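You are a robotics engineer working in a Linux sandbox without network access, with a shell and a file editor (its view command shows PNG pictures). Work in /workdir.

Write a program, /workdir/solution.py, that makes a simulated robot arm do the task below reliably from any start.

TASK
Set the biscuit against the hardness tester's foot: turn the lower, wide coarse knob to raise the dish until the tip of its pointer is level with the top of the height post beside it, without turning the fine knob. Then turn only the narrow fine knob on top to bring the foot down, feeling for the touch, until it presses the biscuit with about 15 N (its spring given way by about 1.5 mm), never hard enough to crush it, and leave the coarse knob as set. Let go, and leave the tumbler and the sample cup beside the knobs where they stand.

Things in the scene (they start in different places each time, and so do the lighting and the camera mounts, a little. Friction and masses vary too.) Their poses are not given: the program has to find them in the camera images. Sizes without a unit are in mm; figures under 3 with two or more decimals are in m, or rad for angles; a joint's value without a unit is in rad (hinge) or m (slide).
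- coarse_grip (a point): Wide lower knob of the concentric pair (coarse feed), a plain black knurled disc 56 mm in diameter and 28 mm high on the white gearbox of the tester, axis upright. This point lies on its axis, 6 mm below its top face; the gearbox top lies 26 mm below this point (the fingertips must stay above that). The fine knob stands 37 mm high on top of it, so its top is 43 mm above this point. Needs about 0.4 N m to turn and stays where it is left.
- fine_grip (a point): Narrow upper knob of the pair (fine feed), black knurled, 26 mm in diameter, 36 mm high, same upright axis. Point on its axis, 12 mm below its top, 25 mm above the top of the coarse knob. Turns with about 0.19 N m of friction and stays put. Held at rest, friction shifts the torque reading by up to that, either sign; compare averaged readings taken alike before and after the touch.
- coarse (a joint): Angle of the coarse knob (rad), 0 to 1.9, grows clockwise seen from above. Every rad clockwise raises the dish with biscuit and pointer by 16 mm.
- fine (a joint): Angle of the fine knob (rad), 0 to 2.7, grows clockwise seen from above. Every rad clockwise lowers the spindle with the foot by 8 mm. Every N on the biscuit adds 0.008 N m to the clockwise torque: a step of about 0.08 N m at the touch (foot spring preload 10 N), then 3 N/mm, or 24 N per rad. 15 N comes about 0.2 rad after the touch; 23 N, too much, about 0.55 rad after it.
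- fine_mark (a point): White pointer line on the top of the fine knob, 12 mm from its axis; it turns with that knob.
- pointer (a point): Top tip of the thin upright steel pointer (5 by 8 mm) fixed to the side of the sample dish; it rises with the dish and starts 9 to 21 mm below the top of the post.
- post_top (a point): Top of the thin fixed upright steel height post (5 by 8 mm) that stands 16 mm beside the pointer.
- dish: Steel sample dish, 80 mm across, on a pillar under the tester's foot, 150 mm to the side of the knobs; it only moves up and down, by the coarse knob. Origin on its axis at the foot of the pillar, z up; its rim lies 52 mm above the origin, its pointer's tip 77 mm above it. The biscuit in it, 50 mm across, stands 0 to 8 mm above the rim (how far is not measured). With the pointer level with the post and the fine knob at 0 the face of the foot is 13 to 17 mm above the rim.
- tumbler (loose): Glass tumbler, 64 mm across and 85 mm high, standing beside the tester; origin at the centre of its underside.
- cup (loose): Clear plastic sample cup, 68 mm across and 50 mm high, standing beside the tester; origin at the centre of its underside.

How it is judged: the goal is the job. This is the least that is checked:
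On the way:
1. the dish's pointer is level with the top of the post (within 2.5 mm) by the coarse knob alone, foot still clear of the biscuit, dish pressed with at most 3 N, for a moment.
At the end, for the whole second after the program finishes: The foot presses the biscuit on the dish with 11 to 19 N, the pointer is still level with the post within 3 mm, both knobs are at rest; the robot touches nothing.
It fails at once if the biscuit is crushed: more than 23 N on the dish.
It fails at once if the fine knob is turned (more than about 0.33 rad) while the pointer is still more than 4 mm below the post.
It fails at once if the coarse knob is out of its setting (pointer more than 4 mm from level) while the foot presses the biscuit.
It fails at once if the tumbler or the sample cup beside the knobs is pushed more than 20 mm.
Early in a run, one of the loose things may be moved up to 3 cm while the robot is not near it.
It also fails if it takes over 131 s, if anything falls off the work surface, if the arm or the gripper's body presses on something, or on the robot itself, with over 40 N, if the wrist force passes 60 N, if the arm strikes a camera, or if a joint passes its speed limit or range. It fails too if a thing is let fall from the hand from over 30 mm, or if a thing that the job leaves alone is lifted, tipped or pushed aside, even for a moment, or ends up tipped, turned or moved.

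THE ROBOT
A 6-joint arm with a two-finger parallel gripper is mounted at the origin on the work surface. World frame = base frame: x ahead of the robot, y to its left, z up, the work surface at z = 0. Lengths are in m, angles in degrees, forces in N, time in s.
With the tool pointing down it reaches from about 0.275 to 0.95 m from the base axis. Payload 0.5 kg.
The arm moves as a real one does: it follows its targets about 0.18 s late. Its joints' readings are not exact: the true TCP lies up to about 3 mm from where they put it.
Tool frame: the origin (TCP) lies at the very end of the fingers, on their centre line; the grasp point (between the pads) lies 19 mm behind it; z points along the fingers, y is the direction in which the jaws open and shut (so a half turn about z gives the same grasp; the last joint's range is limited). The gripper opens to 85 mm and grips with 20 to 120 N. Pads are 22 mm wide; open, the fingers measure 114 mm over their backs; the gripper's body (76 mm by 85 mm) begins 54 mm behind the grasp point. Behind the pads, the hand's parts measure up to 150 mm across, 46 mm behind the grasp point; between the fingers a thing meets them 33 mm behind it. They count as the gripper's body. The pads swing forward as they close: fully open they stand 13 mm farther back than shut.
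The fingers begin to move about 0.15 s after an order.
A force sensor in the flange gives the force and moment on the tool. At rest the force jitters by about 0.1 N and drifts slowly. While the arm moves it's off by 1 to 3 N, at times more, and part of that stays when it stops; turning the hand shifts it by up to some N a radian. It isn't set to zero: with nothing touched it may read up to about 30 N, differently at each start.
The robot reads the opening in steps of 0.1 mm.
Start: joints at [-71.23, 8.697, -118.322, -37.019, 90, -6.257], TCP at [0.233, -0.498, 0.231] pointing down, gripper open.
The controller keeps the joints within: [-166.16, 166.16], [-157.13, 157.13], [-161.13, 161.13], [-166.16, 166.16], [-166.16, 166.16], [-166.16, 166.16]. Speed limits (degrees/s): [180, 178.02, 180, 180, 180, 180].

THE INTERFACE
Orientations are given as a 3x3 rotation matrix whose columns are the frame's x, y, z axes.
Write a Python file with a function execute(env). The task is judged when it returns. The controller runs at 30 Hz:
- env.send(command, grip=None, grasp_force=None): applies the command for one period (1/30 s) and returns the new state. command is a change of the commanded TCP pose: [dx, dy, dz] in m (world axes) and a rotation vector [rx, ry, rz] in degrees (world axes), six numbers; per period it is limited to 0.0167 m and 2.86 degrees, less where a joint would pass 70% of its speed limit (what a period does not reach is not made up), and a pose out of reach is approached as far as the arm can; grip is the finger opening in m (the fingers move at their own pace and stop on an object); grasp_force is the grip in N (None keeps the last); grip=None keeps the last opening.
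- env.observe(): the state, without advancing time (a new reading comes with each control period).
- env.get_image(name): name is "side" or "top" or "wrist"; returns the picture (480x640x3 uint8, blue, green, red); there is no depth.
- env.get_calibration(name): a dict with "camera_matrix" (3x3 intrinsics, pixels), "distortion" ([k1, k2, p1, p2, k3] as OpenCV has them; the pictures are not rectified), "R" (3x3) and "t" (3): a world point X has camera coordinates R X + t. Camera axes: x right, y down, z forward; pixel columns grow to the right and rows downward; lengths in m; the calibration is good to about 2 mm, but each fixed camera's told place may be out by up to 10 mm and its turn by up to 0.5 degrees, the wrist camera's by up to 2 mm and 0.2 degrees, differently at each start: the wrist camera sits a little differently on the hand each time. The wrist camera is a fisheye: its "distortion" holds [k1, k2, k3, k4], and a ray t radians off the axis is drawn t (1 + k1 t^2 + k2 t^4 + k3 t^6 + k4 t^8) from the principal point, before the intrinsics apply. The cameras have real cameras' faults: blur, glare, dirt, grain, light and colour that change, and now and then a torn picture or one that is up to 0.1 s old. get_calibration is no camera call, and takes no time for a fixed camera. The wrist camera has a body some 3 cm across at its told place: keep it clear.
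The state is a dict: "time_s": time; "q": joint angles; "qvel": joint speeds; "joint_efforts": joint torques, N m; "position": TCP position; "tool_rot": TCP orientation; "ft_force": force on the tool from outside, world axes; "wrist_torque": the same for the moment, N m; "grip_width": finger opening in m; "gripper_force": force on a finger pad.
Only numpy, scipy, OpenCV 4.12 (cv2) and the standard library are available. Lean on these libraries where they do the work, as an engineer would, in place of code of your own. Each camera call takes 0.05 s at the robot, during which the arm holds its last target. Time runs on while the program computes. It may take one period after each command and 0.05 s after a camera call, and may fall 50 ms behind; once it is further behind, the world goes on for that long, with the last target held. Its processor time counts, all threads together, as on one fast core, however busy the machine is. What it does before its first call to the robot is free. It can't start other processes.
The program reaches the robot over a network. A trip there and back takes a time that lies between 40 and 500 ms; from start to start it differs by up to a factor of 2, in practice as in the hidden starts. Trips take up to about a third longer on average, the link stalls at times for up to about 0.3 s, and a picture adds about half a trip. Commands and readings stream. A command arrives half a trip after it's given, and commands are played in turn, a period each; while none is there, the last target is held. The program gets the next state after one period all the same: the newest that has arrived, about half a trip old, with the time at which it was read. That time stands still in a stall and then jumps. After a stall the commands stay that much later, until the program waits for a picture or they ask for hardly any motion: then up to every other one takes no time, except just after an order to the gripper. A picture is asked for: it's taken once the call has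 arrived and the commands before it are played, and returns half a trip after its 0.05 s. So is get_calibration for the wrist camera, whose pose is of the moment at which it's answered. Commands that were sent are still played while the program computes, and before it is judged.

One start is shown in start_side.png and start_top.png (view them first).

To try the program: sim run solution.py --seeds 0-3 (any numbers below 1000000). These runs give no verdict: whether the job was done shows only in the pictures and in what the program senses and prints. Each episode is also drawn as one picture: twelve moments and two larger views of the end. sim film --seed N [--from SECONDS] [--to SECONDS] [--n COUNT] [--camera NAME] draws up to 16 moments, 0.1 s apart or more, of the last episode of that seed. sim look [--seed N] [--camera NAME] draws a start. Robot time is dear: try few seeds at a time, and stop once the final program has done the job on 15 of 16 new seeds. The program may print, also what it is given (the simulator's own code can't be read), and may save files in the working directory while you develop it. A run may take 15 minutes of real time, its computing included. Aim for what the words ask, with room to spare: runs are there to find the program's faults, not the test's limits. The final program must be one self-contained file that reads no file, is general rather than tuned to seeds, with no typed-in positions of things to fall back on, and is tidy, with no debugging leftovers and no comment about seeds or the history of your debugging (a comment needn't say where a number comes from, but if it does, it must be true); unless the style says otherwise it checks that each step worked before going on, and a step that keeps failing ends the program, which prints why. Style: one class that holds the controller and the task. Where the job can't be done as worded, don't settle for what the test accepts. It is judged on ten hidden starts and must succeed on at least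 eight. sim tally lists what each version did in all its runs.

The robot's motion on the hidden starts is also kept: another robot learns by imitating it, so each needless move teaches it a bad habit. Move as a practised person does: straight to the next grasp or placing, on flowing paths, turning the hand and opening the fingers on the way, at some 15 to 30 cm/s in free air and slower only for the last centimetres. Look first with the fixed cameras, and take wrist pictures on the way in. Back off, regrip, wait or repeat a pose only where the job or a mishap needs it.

View /workdir/start_side.png

View /workdir/start_top.png

```bash
cd /workdir; ls -la; sim --help; sim run --help; sim look --help; sim film --help; python3 -V; nproc
```

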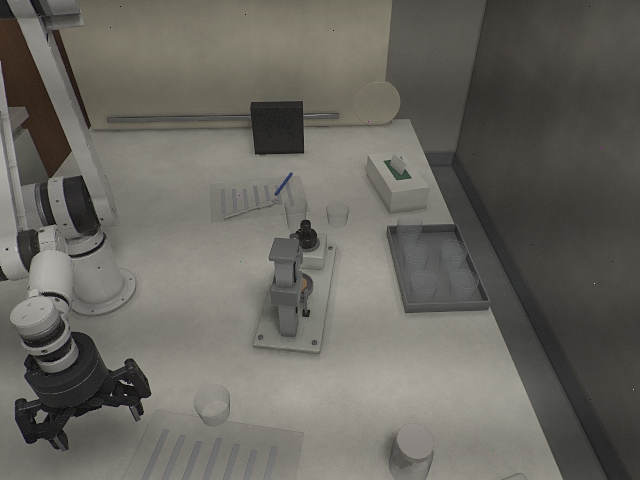

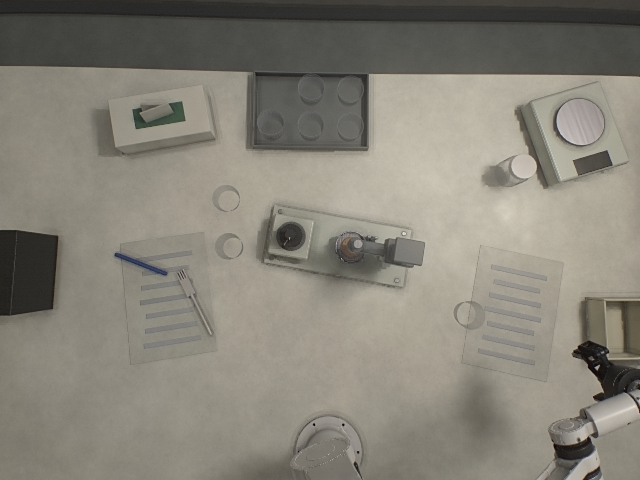

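```text
total 736
drwxr-xr-x  3 agent agent   4096 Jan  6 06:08 .
drwxr-xr-x 23 root  root    4096 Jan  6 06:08 ..
drwxr-xr-x  2 agent agent   4096 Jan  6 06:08 pics
-rw-r--r--  1 agent agent 385621 Jan  1  1970 start_side.png
-rw-r--r--  1 agent agent 348221 Jan  1  1970 start_top.png
usage: sim [-h] {run,look,film,tally} ...

positional arguments:
  {run,look,film,tally}

options:
  -h, --help            show this help message and exit
usage: sim run [-h] [--seeds SEEDS] [--film] program

positional arguments:
  program

options:
  -h, --help     show this help message and exit
  --seeds SEEDS
  --film
usage: sim look [-h] [--seed SEED] [--camera CAMERA]

options:
  -h, --help       show this help message and exit
  --seed SEED
  --camera CAMERA
usage: sim film [-h] [--seed SEED] [--from START] [--to STOP] [--n N]
                [--camera CAMERA]

options:
  -h, --help       show this help message and exit
  --seed SEED
  --from START
  --to STOP
  --n N
  --camera CAMERA
Python 3.13.15
4
```

```bash
cd /workdir; for s in 0 1 2 3 4 5; do sim look --seed $s; done; sim look --seed 0 --camera wrist; ls pics; sim tally
```

```text
picture: /workdir/pics/look_1.png
picture: /workdir/pics/look_2.png
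picture: /workdir/pics/look_3.png
picture: /workdir/pics/look_4.png
picture: /workdir/pics/look_5.png
picture: /workdir/pics/look_6.png
picture: /workdir/pics/look_7.png
look_1.png
look_2.png
look_3.png
look_4.png
look_5.png
look_6.png
look_7.png
no runs yet
```

View /workdir/pics/look_1.png

View /workdir/pics/look_7.png

```bash
cd /workdir; python3 -c "
import cv2,glob
for f in sorted(glob.glob('pics/*.png')): print(f, cv2.imread(f).shape)"
```

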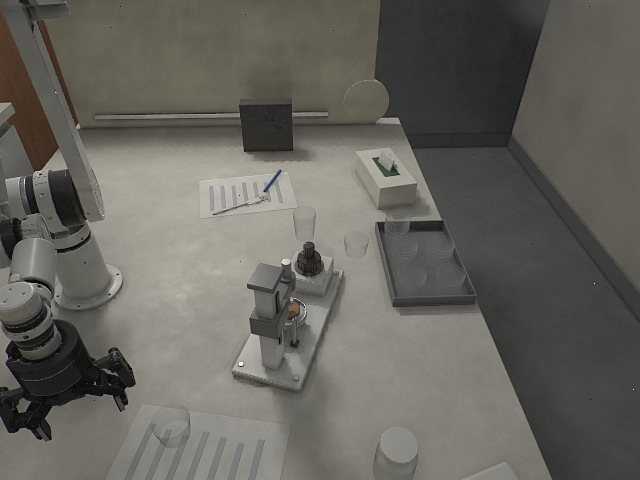

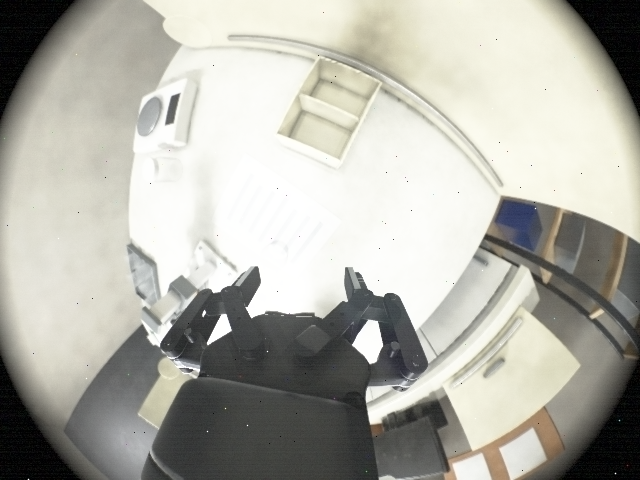

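```text
pics/look_1.png (480, 640, 3)
pics/look_2.png (480, 640, 3)
pics/look_3.png (480, 640, 3)
pics/look_4.png (480, 640, 3)
pics/look_5.png (480, 640, 3)
pics/look_6.png (480, 640, 3)
pics/look_7.png (480, 640, 3)
```

```bash
cd /workdir; mkdir -p d; cat > probe0.py <<'E'
import numpy as np, cv2, pickle, time, os
def execute(env):
    s=env.observe()
    out={'s':s}
    for n in ('top','side','wrist'):
        out[n]=[env.get_image(n) for _ in range(2)]
        out[n+'_c']=env.get_calibration(n)
        print(n,out[n+'_c'], env.observe()['time_s'])
    print(s)
    k=len([f for f in os.listdir('/workdir/d') if f.startswith('p0_')])
    pickle.dump(out,open('/workdir/d/p0_%d_%d.pkl'%(k,os.getpid()),'wb'))
E
sim run probe0.py --seeds 0-1; ls d; for s in 0 1 2 3 4 5 6 7 8 9 10 11; do sim look --seed $s --camera top; done
```

```text
seed 0: ran (4.78 s)
  peaks (forces smoothed over 0.04 s; joint_speed as a share of its limit): {'wrist_N': 0.03, 'joint_speed': 0.0}
  printed:
    top {'camera_matrix': array([[487.3,   0. , 311.8],
           [  0. , 487.3, 209.8],
           [  0. ,   0. ,   1. ]]), 'distortion': array([ 0.16, -0.22,  0.  ,  0.  ,  0.  ]), 'R': array([[-0.01016714, -0.99994711,  0.00155364],
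           [-0.99022474,  0.00985211, -0.13913265],
           [ 0.13910999, -0.00295304, -0.99027253]]), 't': array([0.04376943, 0.58613048, 1.16172481])} 0.925
    side {'camera_matrix': array([[461.06      ,   0.        , 322.1       ],
           [  0.        , 460.91333333, 239.18666667],
           [  0.        ,   0.        ,   1.        ]]), 'distortion': array([ 7.630e-03, -4.988e-02, -9.000e-05, -4.700e-04,  3.309e-02]), 'R': array([[ 0.99834894, -0.05730204,  0.00398422],
           [-0.03316869, -0.63173334, -0.77447584],
           [ 0.04689601,  0.77306498, -0.63259095]]), 't': array([-0.57283195,  0.1211715 ,  1.1419065 ])} 1.9583
    wrist {'camera_matrix': array([[152.5 ,   0.  , 320.5 ],
           [  0.  , 152.2 , 237.15],
           [  0.  ,   0.  ,   1.  ]]), 'distortion': array([ 0.1013, -0.0175,  0.    ,  0.    ]), 'R': array([[-9.05701627e-01, -4.23915665e-01, -2.67392462e-04],
           [-4.02686714e-01,  8.60148232e-01,  3.13031035e-01],
           [-1.32468762e-01,  2.83620393e-01, -9.49742860e-01]]), 't': array([-0.02056631,  0.48164875,  0.55081313])} 3.275
    {'time_s': 0.0, 'q': array([ -71.23044099,    8.71731596, -118.36538607,  -36.97570495,
             90.00034565,   -6.25751188]), 'qvel': array([ 0.05544778, -0.03907653, -0.11908765, -0.11272254, -0.10299649,
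           -0.00163781]), 'joint_efforts': array([ 2.94681512e-02, -1.28796024e+01,  9.73725874e+00, -2.07473507e+00,
           -1.08254571e-02,  1.38972687e-02]), 'position': array([ 0.2325188 , -0.49785833,  0.23063287]), 'tool_rot': array([[ 4.23045866e-01, -9.06108074e-01, -5.95163852e-04],
           [-9.06106369e-01, -4.23046233e-01,  1.77008102e-03],
           [-1.85566653e-03, -2.09543700e-04, -9.99998256e-01]]), 'ft_force': array([ 2.47808172,  4.24477905, -7.07695505]), 'wrist_torque': array([ 0.13470886, -0.01891219,  0.03648912]), 'gripper_force': 0.0, 'grip_width': 0.085374}
seed 1: ran (5.53 s)
  peaks (forces smoothed over 0.04 s; joint_speed as a share of its limit): {'wrist_N': 0.03, 'joint_speed': 0.0}
  printed:
    top {'camera_matrix': array([[487.3,   0. , 311.8],
           [  0. , 487.3, 209.8],
           [  0. ,   0. ,   1. ]]), 'distortion': array([ 0.16, -0.22,  0.  ,  0.  ,  0.  ]), 'R': array([[-0.0198361 , -0.99978291, -0.00637636],
           [-0.98873959,  0.02056235, -0.14822688],
           [ 0.14832582,  0.00336431, -0.98893283]]), 't': array([0.06933375, 0.57646949, 1.17692433])} 1.1
    side {'camera_matrix': array([[461.06      ,   0.        , 322.1       ],
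           [  0.        , 460.91333333, 239.18666667],
           [  0.        ,   0.        ,   1.        ]]), 'distortion': array([ 7.630e-03, -4.988e-02, -9.000e-05, -4.700e-04,  3.309e-02]), 'R': array([[ 0.99642109, -0.08131067, -0.02309969],
           [-0.06999498, -0.6404876 , -0.76477208],
           [ 0.04738906,  0.76365189, -0.64388669]]), 't': array([-0.56800541,  0.14540331,  1.14198014])} 2.3667
    wrist {'camera_matrix': array([[152.5 ,   0.  , 320.5 ],
           [  0.  , 152.2 , 237.15],
           [  0.  ,   0.  ,   1.  ]]), 'distortion': array([ 0.1013, -0.0175,  0.    ,  0.    ]), 'R': array([[-9.05701612e-01, -4.23915697e-01, -2.67996176e-04],
           [-4.02686899e-01,  8.60148103e-01,  3.13031153e-01],
           [-1.32468303e-01,  2.83620739e-01, -9.49742821e-01]]), 't': array([-0.02056469,  0.48164876,  0.55081348])} 4.05
    {'time_s': 0.0, 'q': array([ -71.23005175,    8.71767268, -118.36592891,  -36.9760924 ,
             90.00045561,   -6.2564823 ]), 'qvel': array([-0.03123464,  0.02202854, -0.10059978, -0.06576998,  0.13821363,
            0.1077355 ]), 'joint_efforts': array([  0.03725837, -12.92670982,   9.75503873,  -2.0694001 ,
             0.02887178,   0.03298118]), 'position': array([ 0.23252157, -0.49785369,  0.23062596]), 'tool_rot': array([[ 4.23035734e-01, -9.06112803e-01, -5.96234800e-04],
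           [-9.06111081e-01, -4.23036101e-01,  1.77915716e-03],
           [-1.86434592e-03, -2.12392094e-04, -9.99998240e-01]]), 'ft_force': array([ 0.48898148, -4.41606568, -1.83485518]), 'wrist_torque': array([1.39451921e-02, 5.99104432e-03, 9.87605885e-06]), 'gripper_force': 0.0, 'grip_width': 0.085374}
2 run
p0_0_1324.pkl
p0_1_1325.pkl
picture: /workdir/pics/look_8.png
picture: /workdir/pics/look_9.png
picture: /workdir/pics/look_10.png
picture: /workdir/pics/look_11.png
picture: /workdir/pics/look_12.png
picture: /workdir/pics/look_13.png
picture: /workdir/pics/look_14.png
picture: /workdir/pics/look_15.png
picture: /workdir/pics/look_16.png
picture: /workdir/pics/look_17.png
picture: /workdir/pics/look_18.png
picture: /workdir/pics/look_19.png
```

```bash
cd /workdir; python3 -c "
import cv2,numpy as np
ims=[cv2.resize(cv2.imread(f'pics/look_{i}.png')[130:340,170:470],None,fx=1.6,fy=1.6,interpolation=cv2.INTER_CUBIC) for i in range(8,20)]
cv2.imwrite('a.png',np.vstack([np.hstack(ims[i:i+3]) for i in range(0,12,3)]))
ims=[cv2.resize(cv2.imread(f'pics/look_{i}.png')[190:400,200:400],None,fx=2.6,fy=2.6,interpolation=cv2.INTER_CUBIC) for i in range(1,7)]
cv2.imwrite('b.png',np.vstack([np.hstack(ims[i:i+3]) for i in range(0,6,3)]))
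"
```

View /workdir/a.png

View /workdir/b.png

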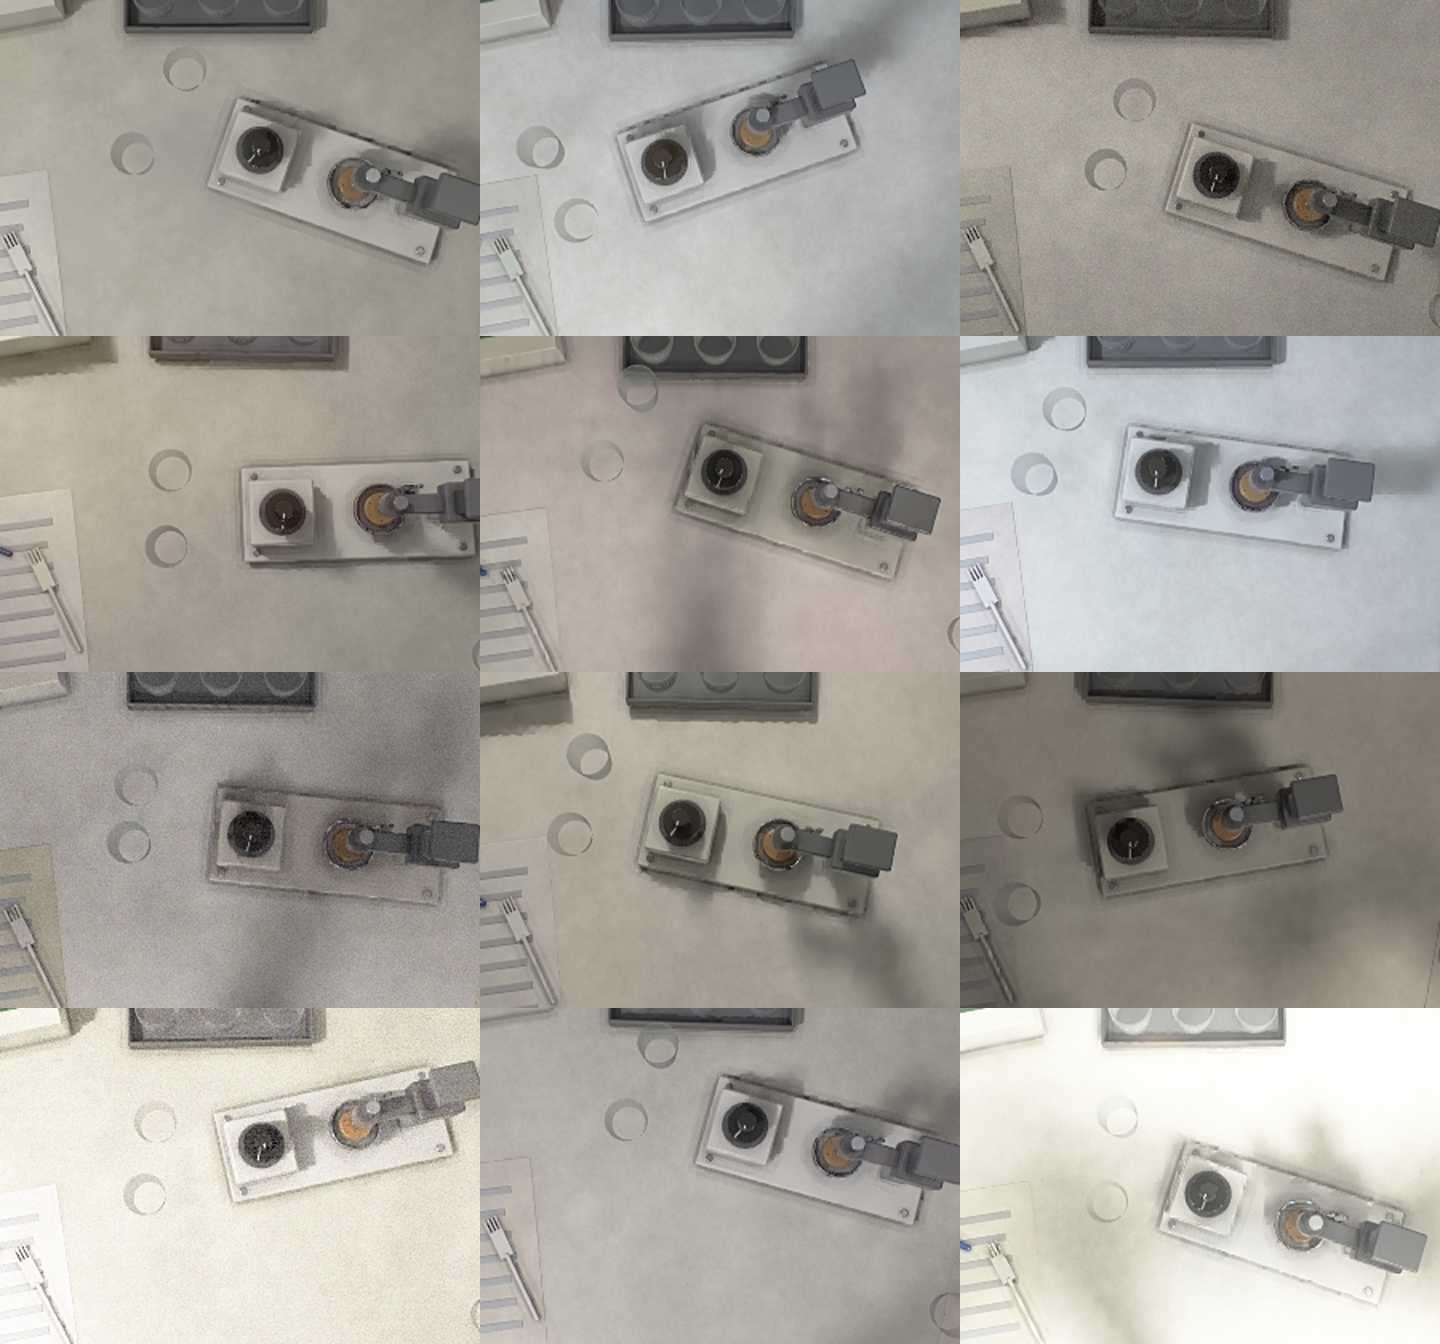

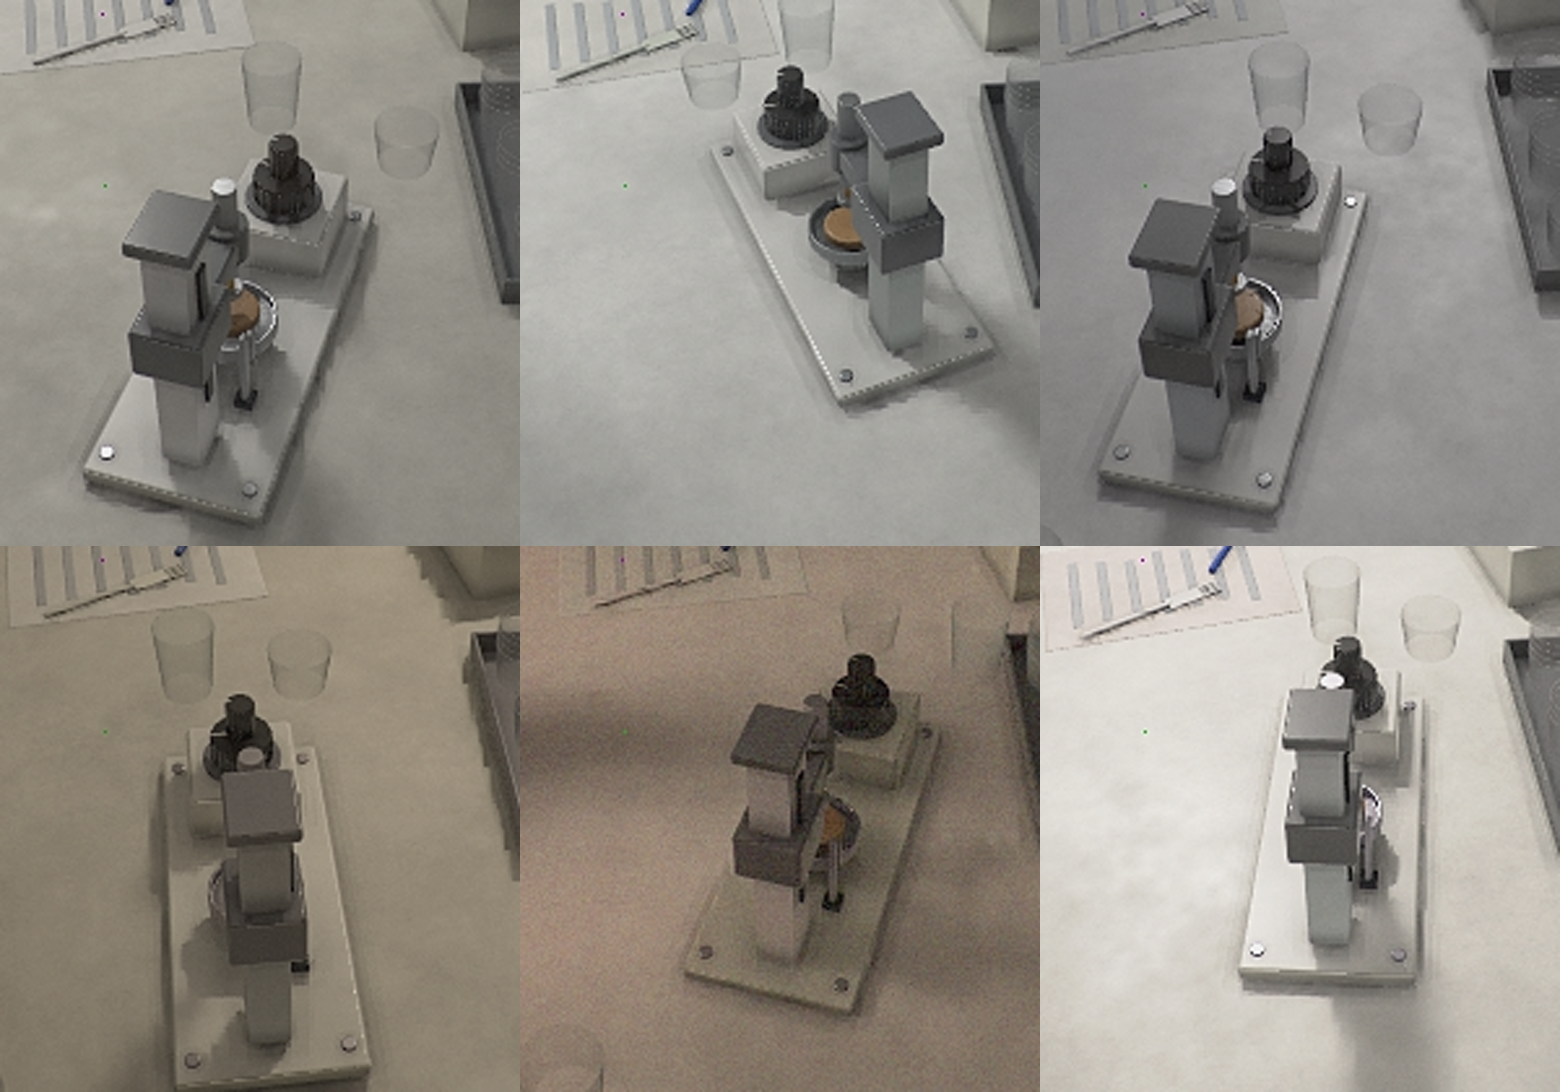

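```bash
cd /workdir; cat > g.py <<'E'
import pickle,glob,numpy as np,cv2
np.set_printoptions(precision=4,suppress=True)
for f in sorted(glob.glob('d/p0_*')):
    o=pickle.load(open(f,'rb'));s=o['s']
    for n in ('top','side','wrist'):
        c=o[n+'_c'];C=-c['R'].T@c['t'];print(n,C)
    print('cam in tool',s['tool_rot'].T@(C-s['position']));print(s['tool_rot'].T@c['R'].T)
o=pickle.load(open(sorted(glob.glob('d/p0_*'))[0],'rb'))
a=cv2.resize(o['top'][0][170:310,280:480],None,fx=6,fy=6,interpolation=cv2.INTER_CUBIC)
b=cv2.resize(o['side'][0][230:400,220:360],None,fx=6,fy=6,interpolation=cv2.INTER_CUBIC)
cv2.imwrite('a.png',a);cv2.imwrite('b.png',b)
E
python3 g.py
```

View /workdir/a.png

View /workdir/b.png

```text
top [0.4192 0.0414 1.2319]
side [ 0.5224 -0.839   0.8185]
wrist [ 0.2483 -0.5792  0.3724]
cam in tool [ 0.0801  0.0201 -0.1419]
[[ 0.001  -0.9503 -0.3113]
 [ 1.      0.0009  0.0002]
 [ 0.0001 -0.3113  0.9503]]
top [0.3968 0.0535 1.2498]
side [ 0.522  -0.8251  0.8334]
wrist [ 0.2483 -0.5792  0.3724]
cam in tool [ 0.0801  0.0201 -0.1419]
[[ 0.001  -0.9503 -0.3113]
 [ 1.      0.0009  0.0003]
 [ 0.0001 -0.3113  0.9503]]
```

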